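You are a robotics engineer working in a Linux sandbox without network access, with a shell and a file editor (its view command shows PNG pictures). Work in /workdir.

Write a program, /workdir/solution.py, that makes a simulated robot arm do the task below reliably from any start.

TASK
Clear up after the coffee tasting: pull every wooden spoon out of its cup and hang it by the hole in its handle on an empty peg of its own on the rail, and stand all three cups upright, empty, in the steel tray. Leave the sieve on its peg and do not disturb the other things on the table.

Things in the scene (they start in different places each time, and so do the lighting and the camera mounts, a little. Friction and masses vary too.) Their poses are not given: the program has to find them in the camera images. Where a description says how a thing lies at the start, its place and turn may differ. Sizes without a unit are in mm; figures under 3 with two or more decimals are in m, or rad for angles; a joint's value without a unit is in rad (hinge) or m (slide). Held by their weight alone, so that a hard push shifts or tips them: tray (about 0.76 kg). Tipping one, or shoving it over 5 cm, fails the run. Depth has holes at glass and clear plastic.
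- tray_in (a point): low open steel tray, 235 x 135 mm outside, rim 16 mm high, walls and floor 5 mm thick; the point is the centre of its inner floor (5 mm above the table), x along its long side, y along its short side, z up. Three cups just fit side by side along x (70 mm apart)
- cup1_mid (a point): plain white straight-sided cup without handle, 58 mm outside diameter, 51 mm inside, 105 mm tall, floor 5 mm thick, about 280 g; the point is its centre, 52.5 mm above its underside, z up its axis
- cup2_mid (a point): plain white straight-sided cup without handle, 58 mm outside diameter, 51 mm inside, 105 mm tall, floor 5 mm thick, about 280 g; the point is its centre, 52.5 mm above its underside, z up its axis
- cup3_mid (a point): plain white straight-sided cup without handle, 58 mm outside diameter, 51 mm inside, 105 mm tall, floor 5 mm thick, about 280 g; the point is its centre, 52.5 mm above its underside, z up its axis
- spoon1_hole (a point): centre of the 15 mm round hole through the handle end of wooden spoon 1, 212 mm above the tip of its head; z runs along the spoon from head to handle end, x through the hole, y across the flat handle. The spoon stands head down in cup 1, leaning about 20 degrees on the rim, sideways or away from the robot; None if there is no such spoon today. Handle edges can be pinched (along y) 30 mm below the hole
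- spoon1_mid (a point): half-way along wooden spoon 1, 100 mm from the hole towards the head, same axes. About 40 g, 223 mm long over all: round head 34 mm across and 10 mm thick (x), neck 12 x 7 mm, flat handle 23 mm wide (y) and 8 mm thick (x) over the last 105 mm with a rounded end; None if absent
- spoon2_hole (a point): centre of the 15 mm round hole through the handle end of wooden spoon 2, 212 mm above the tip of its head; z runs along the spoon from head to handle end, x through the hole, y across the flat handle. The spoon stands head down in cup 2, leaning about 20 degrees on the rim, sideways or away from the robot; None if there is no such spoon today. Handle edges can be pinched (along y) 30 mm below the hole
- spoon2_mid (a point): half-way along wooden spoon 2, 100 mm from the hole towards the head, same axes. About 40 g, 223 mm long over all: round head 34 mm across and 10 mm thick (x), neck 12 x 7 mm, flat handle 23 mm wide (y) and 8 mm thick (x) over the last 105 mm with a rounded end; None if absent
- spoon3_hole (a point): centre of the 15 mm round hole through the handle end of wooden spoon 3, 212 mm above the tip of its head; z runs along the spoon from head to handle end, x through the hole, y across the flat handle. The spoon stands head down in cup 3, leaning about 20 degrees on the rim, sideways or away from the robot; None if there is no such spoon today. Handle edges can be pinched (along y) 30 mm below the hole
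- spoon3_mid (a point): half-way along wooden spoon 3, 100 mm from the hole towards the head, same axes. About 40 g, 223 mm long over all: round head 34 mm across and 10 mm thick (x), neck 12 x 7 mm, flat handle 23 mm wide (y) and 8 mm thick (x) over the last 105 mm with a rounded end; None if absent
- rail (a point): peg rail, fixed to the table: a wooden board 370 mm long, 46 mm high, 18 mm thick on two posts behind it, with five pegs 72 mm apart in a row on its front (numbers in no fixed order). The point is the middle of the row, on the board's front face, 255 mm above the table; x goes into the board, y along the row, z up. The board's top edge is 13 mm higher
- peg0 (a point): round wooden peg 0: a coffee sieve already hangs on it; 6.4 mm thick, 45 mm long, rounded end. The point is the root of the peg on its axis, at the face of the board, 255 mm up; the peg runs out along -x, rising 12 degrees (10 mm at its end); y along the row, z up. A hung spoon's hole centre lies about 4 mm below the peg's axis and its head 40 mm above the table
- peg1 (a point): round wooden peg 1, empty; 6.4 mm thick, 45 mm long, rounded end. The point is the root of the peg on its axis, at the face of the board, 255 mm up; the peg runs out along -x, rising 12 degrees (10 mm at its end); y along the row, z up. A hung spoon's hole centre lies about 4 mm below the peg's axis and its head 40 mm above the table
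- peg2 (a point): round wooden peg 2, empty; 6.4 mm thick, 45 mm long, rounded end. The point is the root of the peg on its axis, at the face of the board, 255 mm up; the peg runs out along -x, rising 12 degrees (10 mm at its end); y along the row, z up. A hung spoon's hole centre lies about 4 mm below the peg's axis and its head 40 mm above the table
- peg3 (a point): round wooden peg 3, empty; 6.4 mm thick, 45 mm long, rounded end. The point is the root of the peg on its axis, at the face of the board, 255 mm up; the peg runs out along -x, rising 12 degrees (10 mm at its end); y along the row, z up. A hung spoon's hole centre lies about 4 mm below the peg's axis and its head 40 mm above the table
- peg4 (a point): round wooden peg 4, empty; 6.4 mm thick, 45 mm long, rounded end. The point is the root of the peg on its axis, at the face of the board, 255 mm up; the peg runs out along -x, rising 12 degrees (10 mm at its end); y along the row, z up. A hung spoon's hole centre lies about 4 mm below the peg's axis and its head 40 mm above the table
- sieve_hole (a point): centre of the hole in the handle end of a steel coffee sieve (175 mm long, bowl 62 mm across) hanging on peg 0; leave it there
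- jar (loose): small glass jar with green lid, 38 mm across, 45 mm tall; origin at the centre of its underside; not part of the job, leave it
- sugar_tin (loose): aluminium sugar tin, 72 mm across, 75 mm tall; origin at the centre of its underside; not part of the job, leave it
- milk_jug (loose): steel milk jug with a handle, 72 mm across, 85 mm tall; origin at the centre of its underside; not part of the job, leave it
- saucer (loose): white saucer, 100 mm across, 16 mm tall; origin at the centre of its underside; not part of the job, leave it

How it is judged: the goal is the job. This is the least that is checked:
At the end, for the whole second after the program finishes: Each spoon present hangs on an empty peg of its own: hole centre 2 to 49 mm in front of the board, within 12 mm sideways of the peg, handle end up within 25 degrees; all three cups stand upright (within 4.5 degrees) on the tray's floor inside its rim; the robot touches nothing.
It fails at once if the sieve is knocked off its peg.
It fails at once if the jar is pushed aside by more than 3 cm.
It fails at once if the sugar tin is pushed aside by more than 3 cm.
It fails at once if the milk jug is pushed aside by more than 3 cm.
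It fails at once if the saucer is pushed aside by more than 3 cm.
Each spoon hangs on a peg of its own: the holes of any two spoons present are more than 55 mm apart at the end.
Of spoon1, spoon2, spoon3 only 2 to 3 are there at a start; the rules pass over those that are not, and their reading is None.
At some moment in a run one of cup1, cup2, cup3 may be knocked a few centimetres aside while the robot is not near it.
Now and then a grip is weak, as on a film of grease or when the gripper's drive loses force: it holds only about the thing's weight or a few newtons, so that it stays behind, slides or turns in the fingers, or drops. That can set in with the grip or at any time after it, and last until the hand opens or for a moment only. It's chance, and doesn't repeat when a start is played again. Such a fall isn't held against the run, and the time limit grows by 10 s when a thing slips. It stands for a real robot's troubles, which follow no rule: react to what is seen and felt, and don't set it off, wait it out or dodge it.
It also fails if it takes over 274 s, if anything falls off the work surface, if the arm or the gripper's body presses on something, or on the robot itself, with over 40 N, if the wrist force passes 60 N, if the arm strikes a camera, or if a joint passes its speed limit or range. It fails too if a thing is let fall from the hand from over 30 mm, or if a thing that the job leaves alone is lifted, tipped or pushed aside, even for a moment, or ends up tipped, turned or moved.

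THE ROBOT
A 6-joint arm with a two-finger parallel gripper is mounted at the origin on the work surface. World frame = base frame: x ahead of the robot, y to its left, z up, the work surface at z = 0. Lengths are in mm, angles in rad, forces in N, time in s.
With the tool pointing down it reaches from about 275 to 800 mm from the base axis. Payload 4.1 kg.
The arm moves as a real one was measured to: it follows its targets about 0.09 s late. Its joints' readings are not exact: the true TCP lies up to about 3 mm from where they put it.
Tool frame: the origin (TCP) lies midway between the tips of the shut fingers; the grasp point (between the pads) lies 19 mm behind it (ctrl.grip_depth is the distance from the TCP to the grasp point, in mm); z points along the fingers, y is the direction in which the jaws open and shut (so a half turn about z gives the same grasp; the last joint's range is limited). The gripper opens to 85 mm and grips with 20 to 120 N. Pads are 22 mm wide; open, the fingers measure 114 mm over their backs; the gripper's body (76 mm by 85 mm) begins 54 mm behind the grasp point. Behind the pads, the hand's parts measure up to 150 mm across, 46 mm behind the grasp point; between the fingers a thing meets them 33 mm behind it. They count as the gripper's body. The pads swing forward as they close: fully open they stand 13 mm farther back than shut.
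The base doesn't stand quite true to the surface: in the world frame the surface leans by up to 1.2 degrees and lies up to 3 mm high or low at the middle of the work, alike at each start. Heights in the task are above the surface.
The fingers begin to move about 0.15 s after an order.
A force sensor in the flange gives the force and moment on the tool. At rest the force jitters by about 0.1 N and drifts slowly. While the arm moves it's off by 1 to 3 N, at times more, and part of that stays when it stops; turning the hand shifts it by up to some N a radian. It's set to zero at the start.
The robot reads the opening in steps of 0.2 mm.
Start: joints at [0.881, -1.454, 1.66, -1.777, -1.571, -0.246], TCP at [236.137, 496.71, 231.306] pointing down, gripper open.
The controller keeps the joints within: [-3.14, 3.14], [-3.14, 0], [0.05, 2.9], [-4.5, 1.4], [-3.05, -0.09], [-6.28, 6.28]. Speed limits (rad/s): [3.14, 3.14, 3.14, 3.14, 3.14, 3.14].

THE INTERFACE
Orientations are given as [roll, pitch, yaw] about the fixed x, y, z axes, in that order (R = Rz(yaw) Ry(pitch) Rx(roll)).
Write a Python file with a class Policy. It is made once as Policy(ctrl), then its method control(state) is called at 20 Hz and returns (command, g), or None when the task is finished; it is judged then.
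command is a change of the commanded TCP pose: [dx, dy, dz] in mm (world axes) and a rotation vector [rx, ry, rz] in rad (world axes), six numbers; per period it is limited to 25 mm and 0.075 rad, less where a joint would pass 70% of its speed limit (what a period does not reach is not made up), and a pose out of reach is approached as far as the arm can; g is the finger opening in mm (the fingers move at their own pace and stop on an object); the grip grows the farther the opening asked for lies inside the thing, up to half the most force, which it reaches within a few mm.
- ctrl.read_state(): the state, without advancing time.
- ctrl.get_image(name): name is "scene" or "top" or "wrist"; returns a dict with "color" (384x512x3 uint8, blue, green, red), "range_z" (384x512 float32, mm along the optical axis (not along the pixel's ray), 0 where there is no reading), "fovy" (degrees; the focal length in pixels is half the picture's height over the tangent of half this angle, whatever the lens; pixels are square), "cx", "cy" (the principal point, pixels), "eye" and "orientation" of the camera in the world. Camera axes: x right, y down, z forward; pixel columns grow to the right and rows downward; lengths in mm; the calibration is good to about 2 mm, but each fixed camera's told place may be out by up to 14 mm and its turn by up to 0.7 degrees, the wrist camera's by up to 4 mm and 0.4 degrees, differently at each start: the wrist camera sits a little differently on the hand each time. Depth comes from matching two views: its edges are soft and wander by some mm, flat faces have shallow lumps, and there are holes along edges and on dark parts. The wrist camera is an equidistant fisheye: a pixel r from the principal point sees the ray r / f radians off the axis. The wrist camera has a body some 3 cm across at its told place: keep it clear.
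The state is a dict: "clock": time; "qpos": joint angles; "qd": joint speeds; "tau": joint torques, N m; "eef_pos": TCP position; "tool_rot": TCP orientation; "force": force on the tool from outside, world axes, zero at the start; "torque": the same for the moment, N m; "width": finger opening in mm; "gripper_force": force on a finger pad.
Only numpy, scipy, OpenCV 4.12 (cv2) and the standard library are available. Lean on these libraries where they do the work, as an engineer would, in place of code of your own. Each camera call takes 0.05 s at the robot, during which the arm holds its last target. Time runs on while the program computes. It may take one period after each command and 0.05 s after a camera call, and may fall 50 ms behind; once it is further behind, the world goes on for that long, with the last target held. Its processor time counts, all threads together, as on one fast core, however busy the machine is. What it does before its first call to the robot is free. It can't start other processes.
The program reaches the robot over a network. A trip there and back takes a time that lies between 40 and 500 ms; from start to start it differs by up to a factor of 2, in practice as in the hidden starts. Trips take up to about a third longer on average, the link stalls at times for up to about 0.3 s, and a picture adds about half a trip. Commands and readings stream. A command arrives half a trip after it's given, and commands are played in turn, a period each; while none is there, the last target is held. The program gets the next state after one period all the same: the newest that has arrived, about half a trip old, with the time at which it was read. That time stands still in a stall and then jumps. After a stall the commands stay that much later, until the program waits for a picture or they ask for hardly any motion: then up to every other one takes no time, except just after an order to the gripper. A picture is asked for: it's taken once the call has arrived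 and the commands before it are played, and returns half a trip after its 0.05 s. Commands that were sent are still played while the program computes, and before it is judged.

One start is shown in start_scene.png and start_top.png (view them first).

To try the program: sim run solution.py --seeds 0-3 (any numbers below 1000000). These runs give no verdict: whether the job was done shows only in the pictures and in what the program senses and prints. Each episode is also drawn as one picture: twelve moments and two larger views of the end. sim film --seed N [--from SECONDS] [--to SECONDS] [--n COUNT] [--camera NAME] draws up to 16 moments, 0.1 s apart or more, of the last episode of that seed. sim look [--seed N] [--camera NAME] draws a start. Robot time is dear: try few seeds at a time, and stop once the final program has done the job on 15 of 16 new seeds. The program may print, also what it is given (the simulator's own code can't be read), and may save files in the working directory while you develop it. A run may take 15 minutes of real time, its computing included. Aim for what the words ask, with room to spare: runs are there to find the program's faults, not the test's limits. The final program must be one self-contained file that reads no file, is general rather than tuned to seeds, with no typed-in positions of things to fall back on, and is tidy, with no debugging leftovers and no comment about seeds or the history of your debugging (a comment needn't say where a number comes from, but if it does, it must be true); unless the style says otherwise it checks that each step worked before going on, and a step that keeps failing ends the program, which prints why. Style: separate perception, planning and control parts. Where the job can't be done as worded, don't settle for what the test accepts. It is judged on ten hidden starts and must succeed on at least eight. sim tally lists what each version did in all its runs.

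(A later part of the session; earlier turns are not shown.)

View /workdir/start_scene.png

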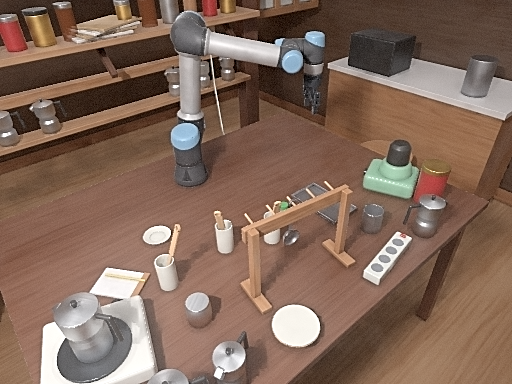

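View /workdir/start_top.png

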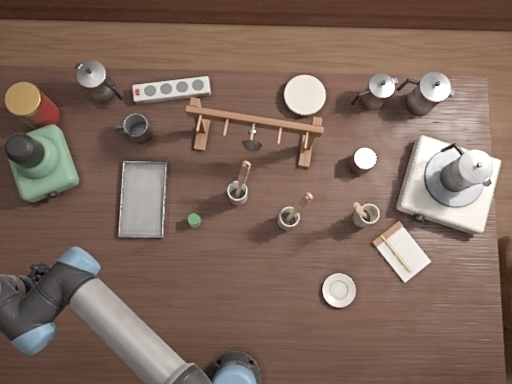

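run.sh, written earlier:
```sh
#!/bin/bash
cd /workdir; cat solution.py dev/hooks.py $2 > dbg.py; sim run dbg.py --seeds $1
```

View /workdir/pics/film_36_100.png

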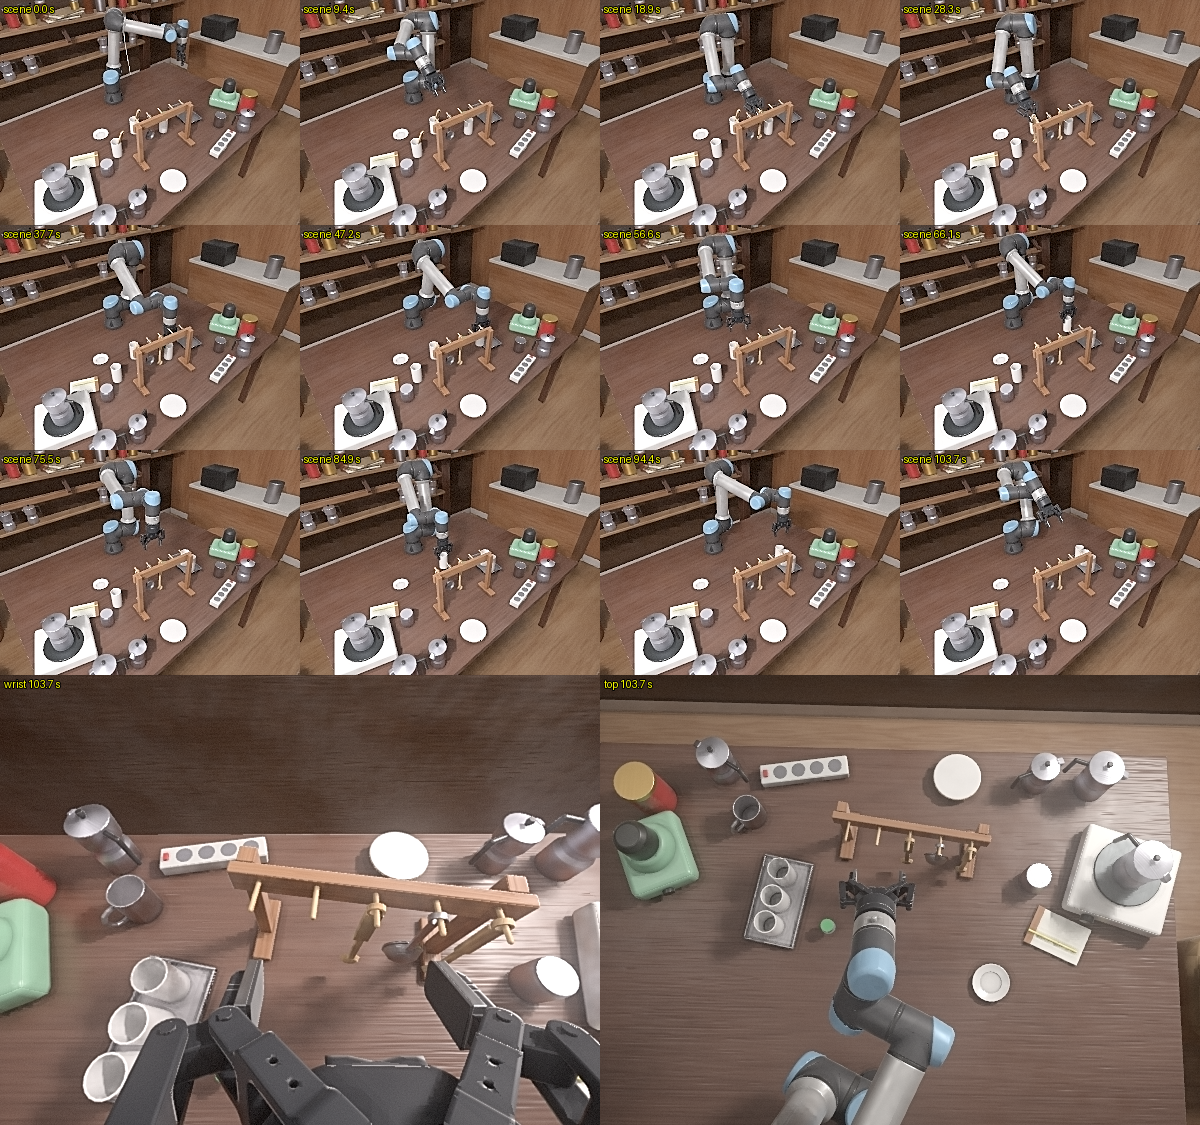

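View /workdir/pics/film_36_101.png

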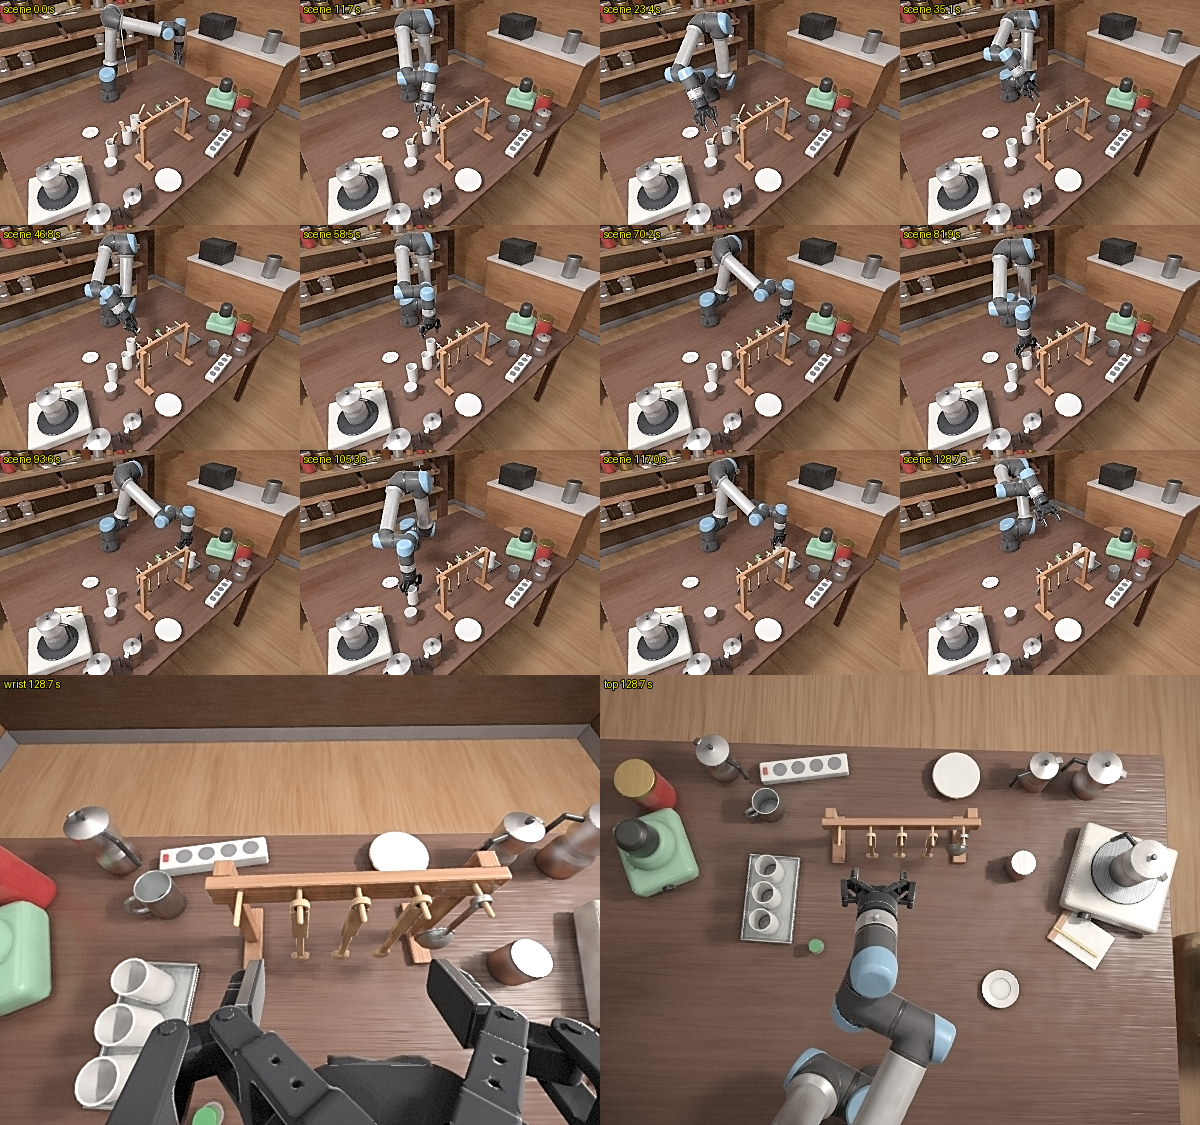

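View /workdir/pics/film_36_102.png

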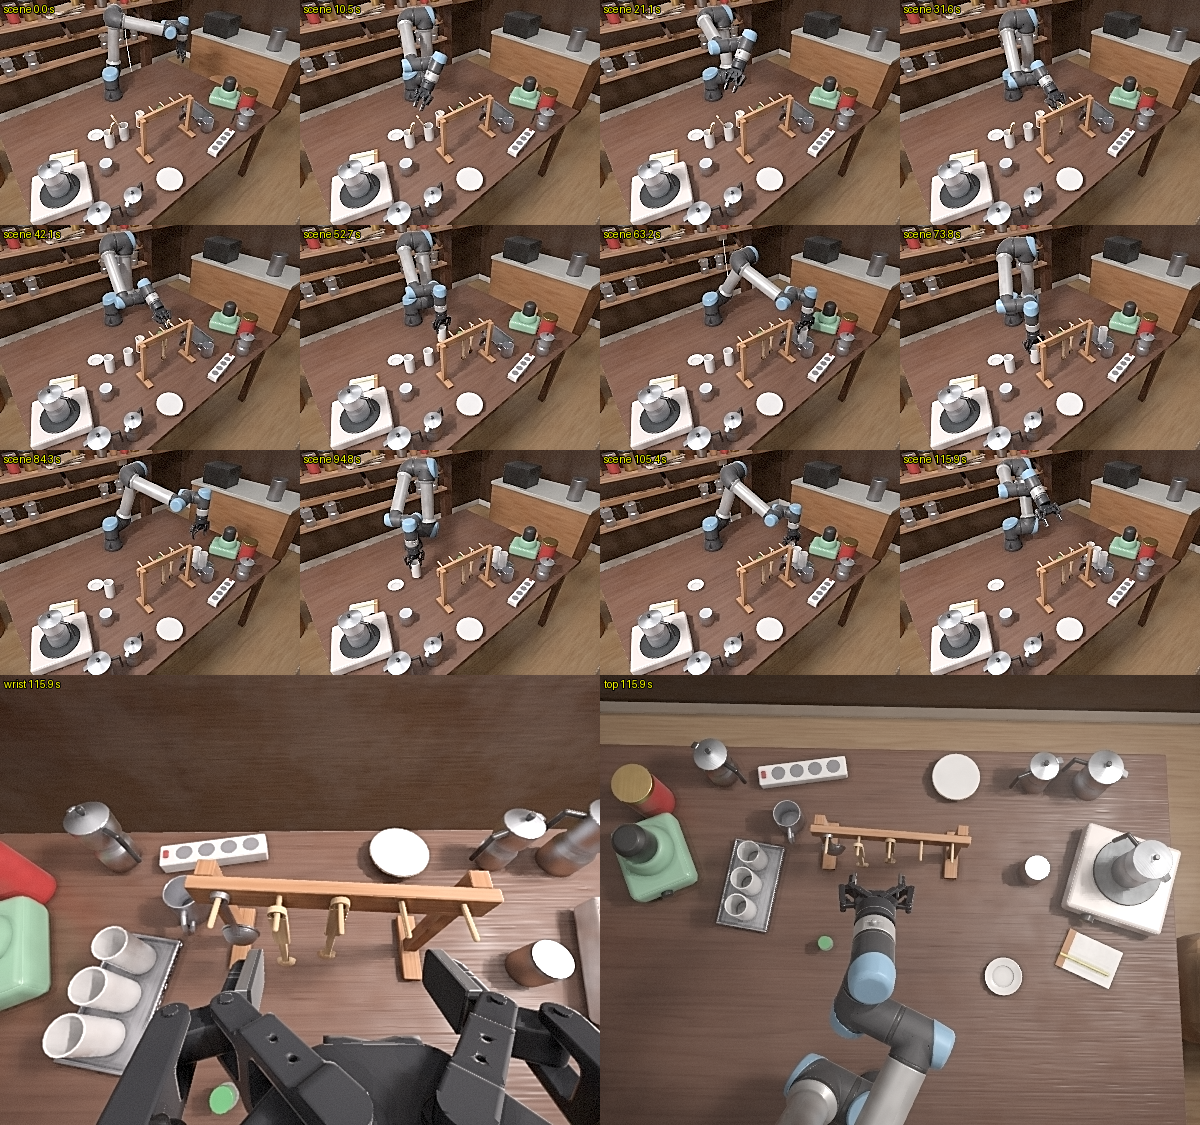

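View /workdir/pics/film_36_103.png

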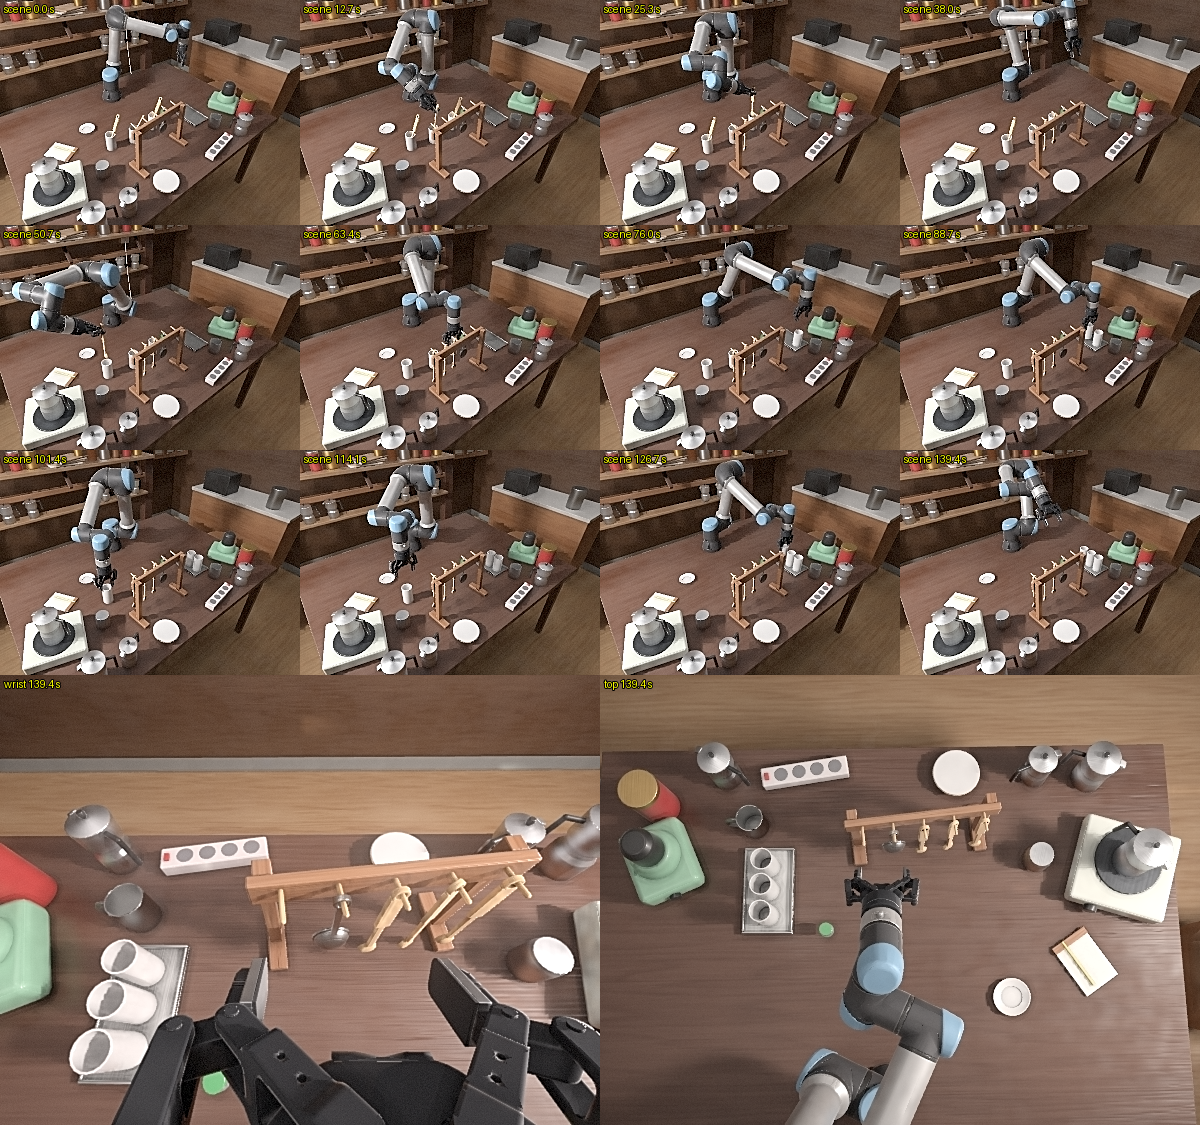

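```bash
cd /workdir && md5sum solution.py && sim run solution.py --seeds 104-107
```

```text
7b36d6fc5bdaab0c12452458a0c85c6e  solution.py
seed 104: ran (99.8 s, 1.66 s of it while the program computed)
  peaks (forces smoothed over 0.04 s; joint_speed as a share of its limit): {'wrist_N': 11.48, 'joint_speed': 0.5}
  printed:
       7.4 s  survey: 0 of 3 cups in the tray, 0 of 2 spoons hung, 0 things fallen
      20.7 s  spoon hung, 26 mm in front of the board
      32.6 s  spoon hung, 27 mm in front of the board
      51.1 s  cup placed, 1.6 mm from the middle of its place
      71.2 s  cup placed, 1.4 mm from the middle of its place
      91.4 s  cup placed, 1.2 mm from the middle of its place
      98.1 s  survey: 3 of 3 cups in the tray, 2 of 2 spoons hung, 0 things fallen
      98.1 s  done: the spoons hang on the rail and the cups stand in the tray
seed 105: ran (113.12 s, 1.52 s of it while the program computed)
  peaks (forces smoothed over 0.04 s; joint_speed as a share of its limit): {'wrist_N': 9.95, 'joint_speed': 0.52}
  printed:
       7.8 s  survey: 0 of 3 cups in the tray, 0 of 3 spoons hung, 0 things fallen
      22.9 s  spoon hung, 18 mm in front of the board
      35.5 s  spoon hung, 25 mm in front of the board
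      49.2 s  spoon hung, 25 mm in front of the board
      64.8 s  cup placed, 1.4 mm from the middle of its place
      82.8 s  cup placed, 0.9 mm from the middle of its place
     104.0 s  cup placed, 1.3 mm from the middle of its place
     111.4 s  survey: 3 of 3 cups in the tray, 3 of 3 spoons hung, 0 things fallen
     111.4 s  done: the spoons hang on the rail and the cups stand in the tray
seed 106: ran (147.18 s, 2.49 s of it while the program computed)
  peaks (forces smoothed over 0.04 s; joint_speed as a share of its limit): {'wrist_N': 11.01, 'joint_speed': 0.52}
  printed:
       7.8 s  survey: 0 of 3 cups in the tray, 0 of 2 spoons hung, 0 things fallen
      21.5 s  spoon hung, 25 mm in front of the board
      35.0 s  spoon hung, 19 mm in front of the board
      54.3 s  cup placed, 1.9 mm from the middle of its place
      73.3 s  cup placed, 1.9 mm from the middle of its place
      85.9 s  cup stood in the open
      89.6 s  move cup failed: the cup is not empty
      99.0 s  survey: 2 of 3 cups in the tray, 2 of 3 spoons hung, 0 things fallen
     111.7 s  spoon hung, 26 mm in front of the board
     130.0 s  cup placed, 1.5 mm from the middle of its place
     138.3 s  cup placed, 1.6 mm from the middle of its place
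     145.5 s  survey: 3 of 3 cups in the tray, 3 of 3 spoons hung, 0 things fallen
     145.5 s  done: the spoons hang on the rail and the cups stand in the tray
seed 107: ran (94.73 s, 1.36 s of it while the program computed)
  peaks (forces smoothed over 0.04 s; joint_speed as a share of its limit): {'wrist_N': 9.86, 'joint_speed': 0.44}
  printed:
       7.8 s  survey: 0 of 3 cups in the tray, 0 of 2 spoons hung, 0 things fallen
      20.2 s  spoon hung, 23 mm in front of the board
      33.1 s  spoon hung, 26 mm in front of the board
      48.5 s  cup placed, 2.2 mm from the middle of its place
      67.2 s  cup placed, 2.2 mm from the middle of its place
      86.1 s  cup placed, 2.0 mm from the middle of its place
      93.1 s  survey: 3 of 3 cups in the tray, 2 of 2 spoons hung, 0 things fallen
      93.1 s  done: the spoons hang on the rail and the cups stand in the tray
seed 104 drawn, picture: /workdir/pics/film_40_104.png
seed 105 drawn, picture: /workdir/pics/film_40_105.png
seed 106 drawn, picture: /workdir/pics/film_40_106.png
seed 107 drawn, picture: /workdir/pics/film_40_107.png
4 run
```

View /workdir/pics/film_40_106.png

```bash
cd /workdir && sim film --seed 106 --from 0 --to 145 --n 16 --camera top; sim tally | tail -3
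```

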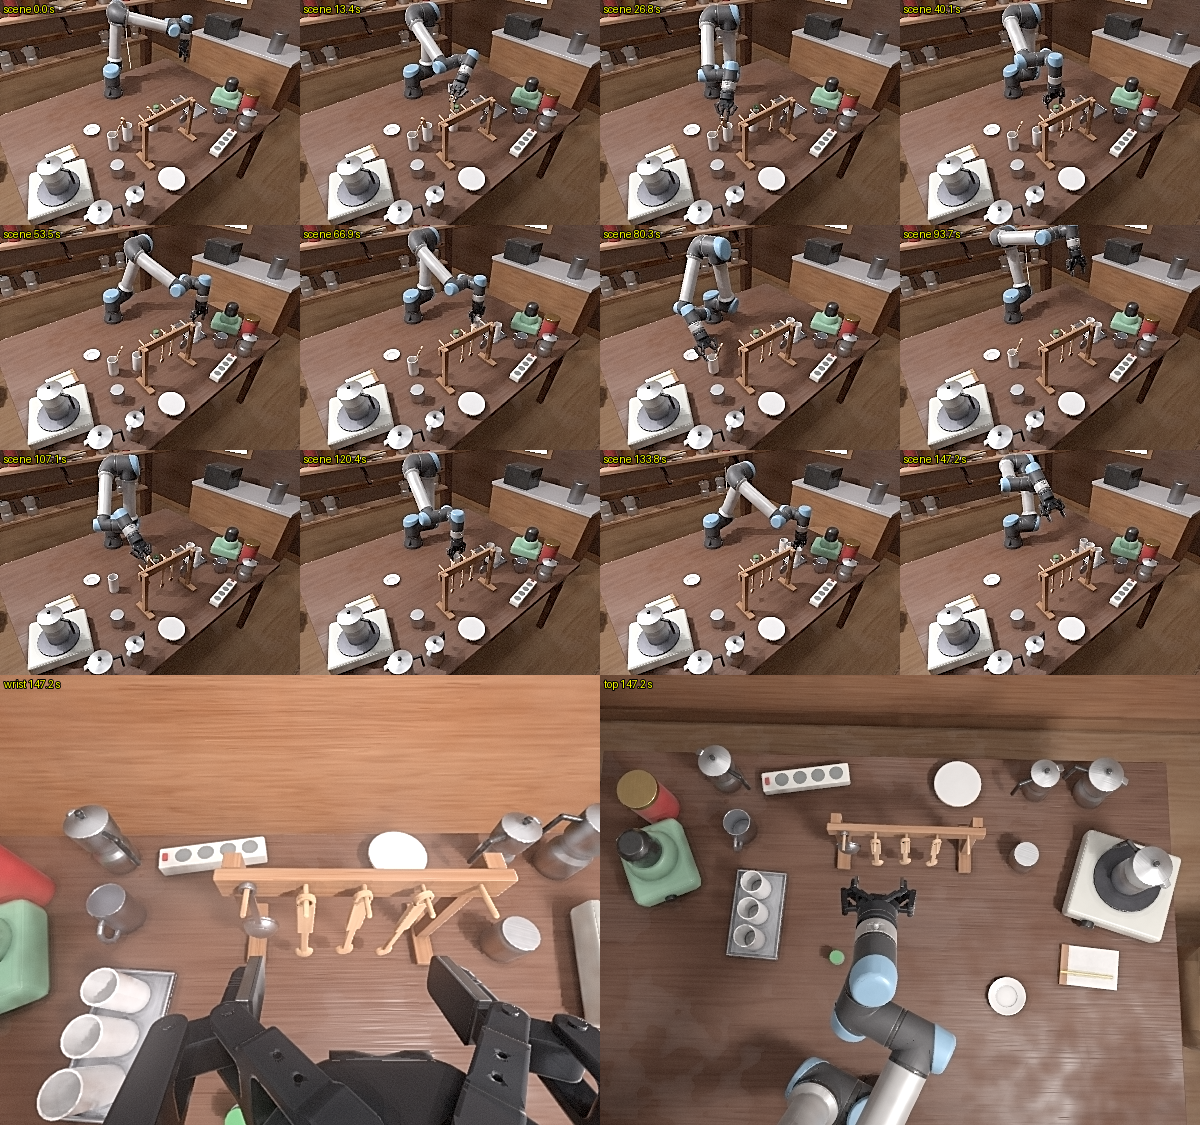

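```text
picture: /workdir/pics/part_2_106.png
version 12, dbg.py: 2 runs, on seeds 16-17; peak wrist force 11 N, highest fall 0 mm, largest shift of a thing to be left alone 0 mm
version 13, dbg2.py: 2 runs, on seeds 14-15; peak wrist force 18 N, highest fall 17 mm, largest shift of a thing to be left alone 0 mm
version 14, solution.py as it stands: 8 runs, on seeds 100-107; peak wrist force 12 N, highest fall 0 mm, largest shift of a thing to be left alone 0 mm
```

View /workdir/pics/part_2_106.png

```bash
cd /workdir && cat dev/run.sh dev/hooks.py dev/t5.py dev/r.py; ls data | tail -5
```

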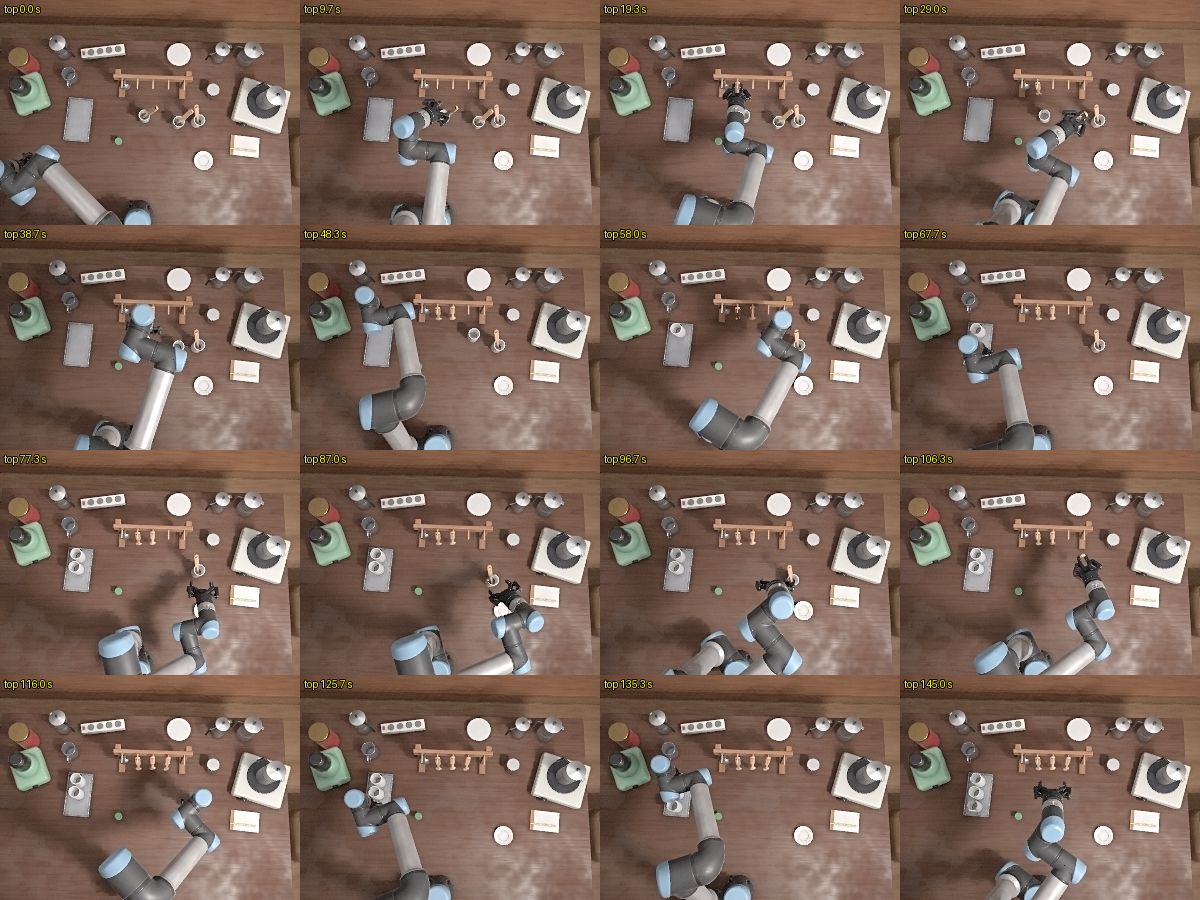

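```text
#!/bin/bash
cd /workdir; cat solution.py dev/hooks.py $2 > dbg.py; sim run dbg.py --seeds $1

# ---------------- development hooks
import pickle, os, time, traceback
np.set_printoptions(precision=1, suppress=True, linewidth=200)
_D = '/workdir/data/r%d_%s' % (time.time() * 1000 % 1e9, os.urandom(1).hex())
os.makedirs(_D); print('rec', _D)
_n = [0]; _log = []; _A = [None]
_mv = make_view
def make_view(im, camera, tool, w):
    pickle.dump((im, camera, tool, w, _A[0].state['clock']), open('%s/%03d.pkl' % (_D, _n[0]), 'wb'))
    _n[0] += 1
    pickle.dump(_log, open(_D + '/log', 'wb')) if _n[0] % 4 == 0 else None
    return _mv(im, camera, tool, w)
def _row(T):
    if T is None: return None
    r = to_row(T); r[3:] = np.degrees(r[3:]); return r
def _trace(name, fmt):
    f = globals()[name]
    def g(*a, **k):
        r = f(*a, **k)
        if VERBOSE: print('      [%.1f #%d] %s' % (_A[0].state['clock'], _n[0] - 1, name), fmt(r, *a))
        return r
    globals()[name] = g
VERBOSE = int(os.environ.get('V', 1))
_trace('measure_held_spoon', lambda r, *a: _row(r))
_trace('measure_held_cup', lambda r, v: (_row(r), None if r is None else round(float((v.tool @ r)[2, 3]), 1)))
_trace('measure_peg', lambda r, v, root: local(root, r[:3, 3]))
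_trace('plan_carry', lambda r, *a: None if r is None else (len(r), 'maxz', r[:, 2].max().round()))
_trace('camera_correction', lambda r, *a: r)
_trace('plan_fetch', lambda r, *a: r and [_row(x) for x in r])
_f = Arm.follow
def _follow(self, rows, *a, **k):
    r = yield from _f(self, rows, *a, **k)
    if not r and VERBOSE: print('      [%.1f] contact' % self.state['clock'], a[:1], 'short by', (rows[-1] - self.row)[:3])
    return r
Arm.follow = _follow
_c = Policy.control
def _control(self, st):
    _A[0] = self.arm
    try: r = _c(self, st)
    except Exception:
        traceback.print_exc(); print(traceback.format_exc()); r = None
    _log.append((st['clock'], *st['eef_pos'], *st['force'], st['width'], st['gripper_force'], self.arm.opening, *st['torque']))
    if r is None or len(_log) % 100 == 0: pickle.dump(_log, open(_D + '/log', 'wb'))
    return r
Policy.control = _control
from r import *
def scene(d,*grps):
    sc=None
    for a,b in grps:
        vs=[load(d,n)[2] for n in range(a,b+1)]
        if a==0:
            surf=S.fit_surface(np.vstack([v.points[::8] for v in vs[:4]]));vs=[v.moved(np.linalg.inv(surf)) for v in vs[:4]]+vs[4:]
        sc=S.read_scene(vs,sc)
    return sc
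def row(T):
    if T is None: return None
    r=S.to_row(T);r[3:]=np.degrees(r[3:]);return r.round()
if __name__=='__main__':
  for d,g in (('r219537126',(22,25)),('r219537250',(21,24))):
    sc=scene(d,(0,3),g);s=sc.spoons[0];sp=S.Space(sc,[s])
    print(row(sc.rail),row(s.frame),S.plan_pinch(sc,sp,s.frame)[0])
    for bh in (75,125,160,30,195):
        print(bh,[round(float(S.pinch_room(sp,S.pinch_pose(sc,s.frame,np.radians(a),bh)@S.pose(yaw=y))),1) for a in (90,112,68,130,145) for y in (0,np.pi)])
    c,gr=S.plan_any_pinch(sc,sp,s.frame);print(c,row(gr),row(S.look_pose(gr)))
    c,pl=S.plan_open_place(sc,sp,gr,np.linalg.inv(gr)@s.frame);print(c,row(pl))
import sys; sys.path.insert(0,'..')
from u import *
import solution as S
np.set_printoptions(precision=2,suppress=True,linewidth=200)
def load(d,n):
    im,tt,T,w,t=pickle.load(open('../data/%s/%03d.pkl'%(d,n),'rb'))
    return im,tt,S.make_view(im,tt,T,w),t
def proj(im,tt,P):
    p=S.local(tt,P);f=192/np.tan(np.radians(im['fovy'])/2)
    r=np.hypot(p[:,0],p[:,1]);a=np.arctan2(r,p[:,2])
    return np.c_[im['cx']+f*a*p[:,0]/r,im['cy']+f*a*p[:,1]/r]
def draw(img,uv,k,c):
    for p in uv: cv2.circle(img,(int((p[0]+.5)*k),int((p[1]+.5)*k)),1,c,-1)
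def outline():
    a=np.linspace(0,2*np.pi,30);z=np.linspace(-94,0,25);b=np.linspace(0,np.pi,15)
    return np.vstack([np.c_[a*0-4,7.5*np.cos(a),7.5*np.sin(a)],np.c_[z*0-4,z*0+11.5,z],np.c_[z*0-4,z*0-11.5,z],np.c_[b*0-4,11.5*np.cos(b),11.5*np.sin(b)],np.c_[b*0+4,11.5*np.cos(b),11.5*np.sin(b)]])
if __name__=='__main__':
    o=[]
    for n in sys.argv[2:]:
        im,tt,v,t=load(sys.argv[1],int(n));c=im['color'].copy();cv2.putText(c,'%s %.1f'%(n,t),(5,20),0,.6,(255,0,0),2);o.append(c)
    cv2.imwrite('../m.png',tile(o,3))
r221975838
r221975840
r221975842
r222256222_20
r222256224_f9
```

```bash
cd /workdir && cat > dev/inj4.py <<'EOF'
_trace('refine_tray', lambda r, *a: _row(r))
_trace('track_cups', lambda r, sc, v: [(local(sc.tray, c.frame[:3, 3])[:2], c in r) for c in sc.cups])
EOF
bash dev/run.sh 106 dev/inj4.py
```

```text
seed 106: ran (147.07 s, 2.46 s of it while the program computed)
  peaks (forces smoothed over 0.04 s; joint_speed as a share of its limit): {'wrist_N': 11.91, 'joint_speed': 0.53}
  printed:
    rec /workdir/data/r223362536_93
          [2.8 #-1] camera_correction [-1.1 -2.5  0. ]
          [7.8 #3] refine_tray [487.4 337.    0.    0.    0.   -3.7]
       7.8 s  survey: 0 of 3 cups in the tray, 0 of 2 spoons hung, 0 things fallen
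          [10.3 #4] track_cups [(array([  40.9, -349.4]), False), (array([  25.5, -525.8]), True), (array([  41.4, -630. ]), False)]
          [14.4 #5] measure_held_spoon [ 26.   -0.5 -26.9 180.  -59.1   0. ]
          [16.8 #6] measure_held_spoon [ 25.8  -0.5 -26.9 180.  -59.    0. ]
          [16.8 #6] measure_peg [ 0.6 -0.3 -3.4]
          [17.4 #7] measure_held_spoon [ 25.8  -0.5 -26.8 180.  -59.1   0. ]
          [17.4 #7] measure_peg [-0.   0.1 -0. ]
          [19.1 #8] measure_held_spoon [ 25.8  -0.5 -26.9 180.  -59.1   0. ]
      21.6 s  spoon hung, 25 mm in front of the board
          [23.3 #10] track_cups [(array([  40.9, -349.4]), False), (array([  25.5, -525.8]), False), (array([  39.4, -631. ]), True)]
          [27.6 #11] measure_held_spoon [ 28.   -0.1 -19.8 180.  -73.3   0. ]
          [29.3 #12] measure_held_spoon [ 27.8  -0.  -19.7 180.  -73.3   0. ]
          [29.3 #12] measure_peg [-0.5 -0.1 -4.3]
          [30.0 #13] measure_held_spoon [ 27.9   0.1 -19.8 180.  -73.2   0. ]
          [30.0 #13] measure_peg [-0.  0.  0.]
          [31.7 #14] measure_held_spoon [ 27.9  -0.1 -19.8 180.  -73.1   0. ]
      34.1 s  spoon hung, 17 mm in front of the board
          [38.7 #16] track_cups [(array([  41.8, -352.6]), True), (array([  15. , -534.2]), True), (array([  39.4, -631. ]), False)]
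          [41.0 #17] measure_held_cup (array([ -2.1,  -0.2,  67.6, 180. ,   0.2,   0. ]), -2.6)
          [42.2 #18] measure_held_cup (array([ -1.2,  -0.1,  68.3, 180. ,   0.4,   0. ]), 22.7)
          [42.2 #18] track_cups [(array([  43. , -352.6]), False), (array([  75.8, -507.4]), True), (array([  39.4, -631. ]), False)]
          [42.2 #18] plan_carry (105, 'maxz', np.float64(91.0))
          [47.0 #19] measure_held_cup (array([ -1.3,  -0.1,  68.6, 180. ,   0.4,   0. ]), 22.4)
          [47.0 #19] track_cups [(array([156.1,  -9.6]), False), (array([  75.8, -507.4]), False), (array([  39.4, -631. ]), False)]
          [47.0 #19] plan_carry (26, 'maxz', np.float64(91.0))
          [49.2 #20] measure_held_cup (array([ -1.2,  -0.2,  68.5, 180. ,   0.4,   0. ]), 22.5)
          [49.2 #20] refine_tray [487.8 337.4   0.    0.    0.   -3.5]
          [53.3 #21] track_cups [(array([68.3, -0.9]), True), (array([  73.6, -508.2]), False), (array([  36.7, -631.6]), False)]
      53.3 s  cup placed, 1.9 mm from the middle of its place
          [56.6 #22] track_cups [(array([68.3, -0.9]), False), (array([  74.1, -511.9]), True), (array([  38.9, -633.3]), True)]
          [58.8 #23] measure_held_cup (array([ -1.3,  -0.4,  67.4, 180. ,   0.4,   0. ]), -2.4)
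          [60.0 #24] measure_held_cup (array([ -1.1,   0.1,  68. , 180. ,   0.3,   0. ]), 23.0)
          [60.0 #24] track_cups [(array([68.3, -0.9]), False), (array([  74.8, -511.1]), False), (array([  38.9, -633.3]), False)]
          [60.0 #24] plan_carry (122, 'maxz', np.float64(91.0))
          [65.3 #25] measure_held_cup (array([ -0.9,  -0.1,  68. , 180. ,   0.4,   0. ]), 23.0)
          [65.3 #25] track_cups [(array([68.3, -0.9]), False), (array([ -44. , -104.7]), False), (array([  38.9, -633.3]), False)]
          [65.3 #25] plan_carry (34, 'maxz', np.float64(91.0))
          [68.3 #26] measure_held_cup (array([ -1. ,  -0.3,  68.1, 180. ,   0.4,   0. ]), 22.9)
          [68.3 #26] refine_tray [491.5 338.    0.    0.    0.   -3.4]
          [72.6 #27] track_cups [(array([64.1, -0.9]), True), (array([-1.7, -0.8]), True), (array([  34.4, -634.1]), False)]
      72.6 s  cup placed, 1.9 mm from the middle of its place
          [76.3 #28] track_cups [(array([64.1, -0.9]), False), (array([-1.7, -0.8]), False), (array([  29.5, -635.5]), True)]
      85.2 s  cup stood in the open
          [88.9 #29] track_cups [(array([64.1, -0.9]), False), (array([-1.7, -0.8]), False), (array([ -20.5, -607.1]), True)]
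      88.9 s  move cup failed: the cup is not empty
          [98.3 #33] refine_tray [488.  337.9   0.    0.    0.   -3.4]
      98.3 s  survey: 2 of 3 cups in the tray, 2 of 3 spoons hung, 0 things fallen
          [100.4 #34] track_cups [(array([66.1, -3.7]), False), (array([ 1.1, -3.4]), False), (array([ -14.3, -601.6]), False)]
          [104.4 #35] measure_held_spoon [ 25.5  -0.6 -27.  180.  -59.    0. ]
          [106.5 #36] measure_held_spoon [ 25.6  -0.7 -27.  180.  -59.    0. ]
          [106.5 #36] measure_peg [-0.7 -0.8 -3.3]
          [107.1 #37] measure_held_spoon [ 25.5  -0.6 -27.  180.  -59.    0. ]
          [107.1 #37] measure_peg [0.  0.  0.1]
          [108.8 #38] measure_held_spoon [ 25.6  -0.8 -27.1 180.  -59.    0. ]
     111.1 s  spoon hung, 26 mm in front of the board
          [112.9 #40] track_cups [(array([66.1, -3.7]), False), (array([ 1.1, -3.4]), False), (array([ -13.3, -604.7]), True)]
          [115.2 #41] measure_held_cup (array([ -0.9,   0.1,  67.2, 180. ,   0.6,   0. ]), -2.2)
          [116.3 #42] measure_held_cup (array([ -1.5,  -0.2,  68. , 180. ,   0.5,   0. ]), 23.0)
          [116.3 #42] track_cups [(array([66.1, -3.7]), False), (array([ 1.1, -3.4]), False), (array([ -14.8, -604.5]), False)]
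          [116.3 #42] plan_carry (130, 'maxz', np.float64(91.0))
          [122.4 #43] measure_held_cup (array([ -1.7,   0. ,  68.1, 180. ,   0.4,   0. ]), 22.9)
          [122.4 #43] track_cups [(array([66.1, -3.7]), False), (array([ 3.1, -1.5]), True), (array([ -83.6, -105.8]), False)]
          [122.4 #43] plan_carry (31, 'maxz', np.float64(91.0))
          [125.2 #44] measure_held_cup (array([ -1.3,   0.1,  68.2, 180. ,   0.6,   0. ]), 22.8)
          [125.2 #44] refine_tray [492.6 338.9   0.    0.    0.   -3.4]
          [129.5 #45] track_cups [(array([61.6, -5.1]), False), (array([-0.1,  1.5]), True), (array([-69.1,   1. ]), True)]
     129.5 s  cup placed, 1.3 mm from the middle of its place
          [130.7 #46] track_cups [(array([67.5, -0.6]), True), (array([ 1.8, -0.7]), True), (array([-68. ,  -0.3]), True)]
          [132.8 #47] measure_held_cup (array([ -1.3,  -0.2,  67.7, 180. ,   0.4,   0. ]), 2.3)
          [133.7 #48] measure_held_cup (array([ -1.9,  -0. ,  68.7, 180. ,   0.4,   0. ]), 22.3)
          [133.7 #48] refine_tray [491.1 337.8   0.    0.    0.   -3.5]
          [138.2 #49] track_cups [(array([71.2,  0.7]), True), (array([3.2, 0.7]), True), (array([-66.8,   1. ]), True)]
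     138.2 s  cup placed, 1.4 mm from the middle of its place
          [145.3 #53] refine_tray [487.9 338.4   0.    0.    0.   -4. ]
     145.3 s  survey: 3 of 3 cups in the tray, 3 of 3 spoons hung, 0 things fallen
     145.3 s  done: the spoons hang on the rail and the cups stand in the tray
seed 106 drawn, picture: /workdir/pics/film_41_106.png
1 run
```

```bash
cd /workdir/dev && cat > t9.py <<'EOF'
from t5 import *
import matplotlib; matplotlib.use('Agg'); import matplotlib.pyplot as plt
d='r223362536_93'
vs=[load(d,n)[2] for n in range(4)]
surf=S.fit_surface(np.vstack([v.points[::8] for v in vs]));vs=[v.moved(np.linalg.inv(surf)) for v in vs]
P=np.vstack([S.levelled(v) for v in vs])
sc=S.read_scene(vs)
for c in sc.cups:
    near = S.between(P[:, 2], 120, 238) & (np.linalg.norm(P[:, :2] - c.xy, axis=1) < 90)
    print(c.xy,[(len(l),np.ptp(l,axis=0)) for l in S.clusters(P[near])[:3]], row(S.find_standing_spoon(P,c)))
f,a=plt.subplots(2,3,figsize=(18,11))
m=S.between(P[:,2],90,240)&S.between(P[:,0],430,620)&S.between(P[:,1],-380,-120)
a[0,0].scatter(P[m,0],P[m,1],c=P[m,2],s=2);a[0,1].scatter(P[m,1],P[m,2],c=P[m,0],s=2);a[0,2].scatter(P[m,0],P[m,2],c=P[m,1],s=2)
for k,n in enumerate((20,26,44)):
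    v=load(d,n)[2];Q=S.local(sc.tray,v.points);m=S.between(Q[:,2],9,20)&(np.abs(Q[:,0])<150)&(np.abs(Q[:,1])<100)
    a[1,k].scatter(Q[m,0],Q[m,1],c=Q[m,2],s=2);a[1,k].plot([-115,115,115,-115,-115],[-65,-65,65,65,-65],'r',lw=.5)
for x in a.ravel():x.set_aspect('equal')
plt.tight_layout();plt.savefig('../m.png',dpi=75)
EOF
python3 t9.py
```

```text
Traceback (most recent call last):
  File "/workdir/dev/t9.py", line 2, in <module>
    import matplotlib; matplotlib.use('Agg'); import matplotlib.pyplot as plt
    ^^^^^^^^^^^^^^^^^
ModuleNotFoundError: No module named 'matplotlib'
```

```bash
cd /workdir/dev && cat > t9.py <<'EOF'
from t5 import *
def scat(X,Y,C,x0,y0,k=2.0,W=600,H=420):
    im=np.full((H,W,3),255,np.uint8)
    col=cv2.applyColorMap(np.uint8(255*(C-C.min())/(np.ptp(C)+1e-6))[:,None],cv2.COLORMAP_JET)[:,0]
    u=np.int32((X-x0)*k+W/2);v=np.int32(H/2-(Y-y0)*k);m=(u>=0)&(u<W)&(v>=0)&(v<H)
    im[v[m],u[m]]=col[m];return im
d='r223362536_93'
vs=[load(d,n)[2] for n in range(4)]
surf=S.fit_surface(np.vstack([v.points[::8] for v in vs]));vs=[v.moved(np.linalg.inv(surf)) for v in vs]
P=np.vstack([S.levelled(v) for v in vs])
sc=S.read_scene(vs)
if __name__=='__main__':
  for c in sc.cups:
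    near = S.between(P[:, 2], 120, 238) & (np.linalg.norm(P[:, :2] - c.xy, axis=1) < 90)
    print(c.xy,[(len(l),np.ptp(l,axis=0)) for l in S.clusters(P[near])[:3]], row(S.find_standing_spoon(P,c)))
  m=S.between(P[:,2],90,240)&S.between(P[:,0],430,620)&S.between(P[:,1],-380,-120);Q=P[m]
  o=[scat(Q[:,1],Q[:,0],Q[:,2],-250,520),scat(Q[:,1],Q[:,2],Q[:,0],-250,160),scat(Q[:,0],Q[:,2],Q[:,1],520,160)]
  for k,n in enumerate((20,26,44)):
    v=load(d,n)[2];Q=S.local(sc.tray,v.points);m=S.between(Q[:,2],9,20)&(np.abs(Q[:,0])<150)&(np.abs(Q[:,1])<100);Q=Q[m]
    im=scat(Q[:,0],Q[:,1],Q[:,2],0,0);cv2.rectangle(im,(70,80),(530,340),(0,0,0),1);o.append(im)
  cv2.imwrite('../m.png',np.vstack([np.hstack(o[:3]),np.hstack(o[3:])]))
EOF
python3 t9.py
```

View /workdir/m.png

```text
[505.79 -14.28] [(2299, array([32.72, 46.49, 93.35]))] [528. -74. 202.  -2.  23. -70.]
[ 477.13 -190.35] [(1988, array([54.44, 73.21, 93.13])), (1, array([0., 0., 0.]))] [ 508. -250.  207.   13.   23.  -49.]
[ 488.15 -294.4 ] [(2558, array([61.74, 86.16, 93.55])), (1, array([0., 0., 0.]))] None
```

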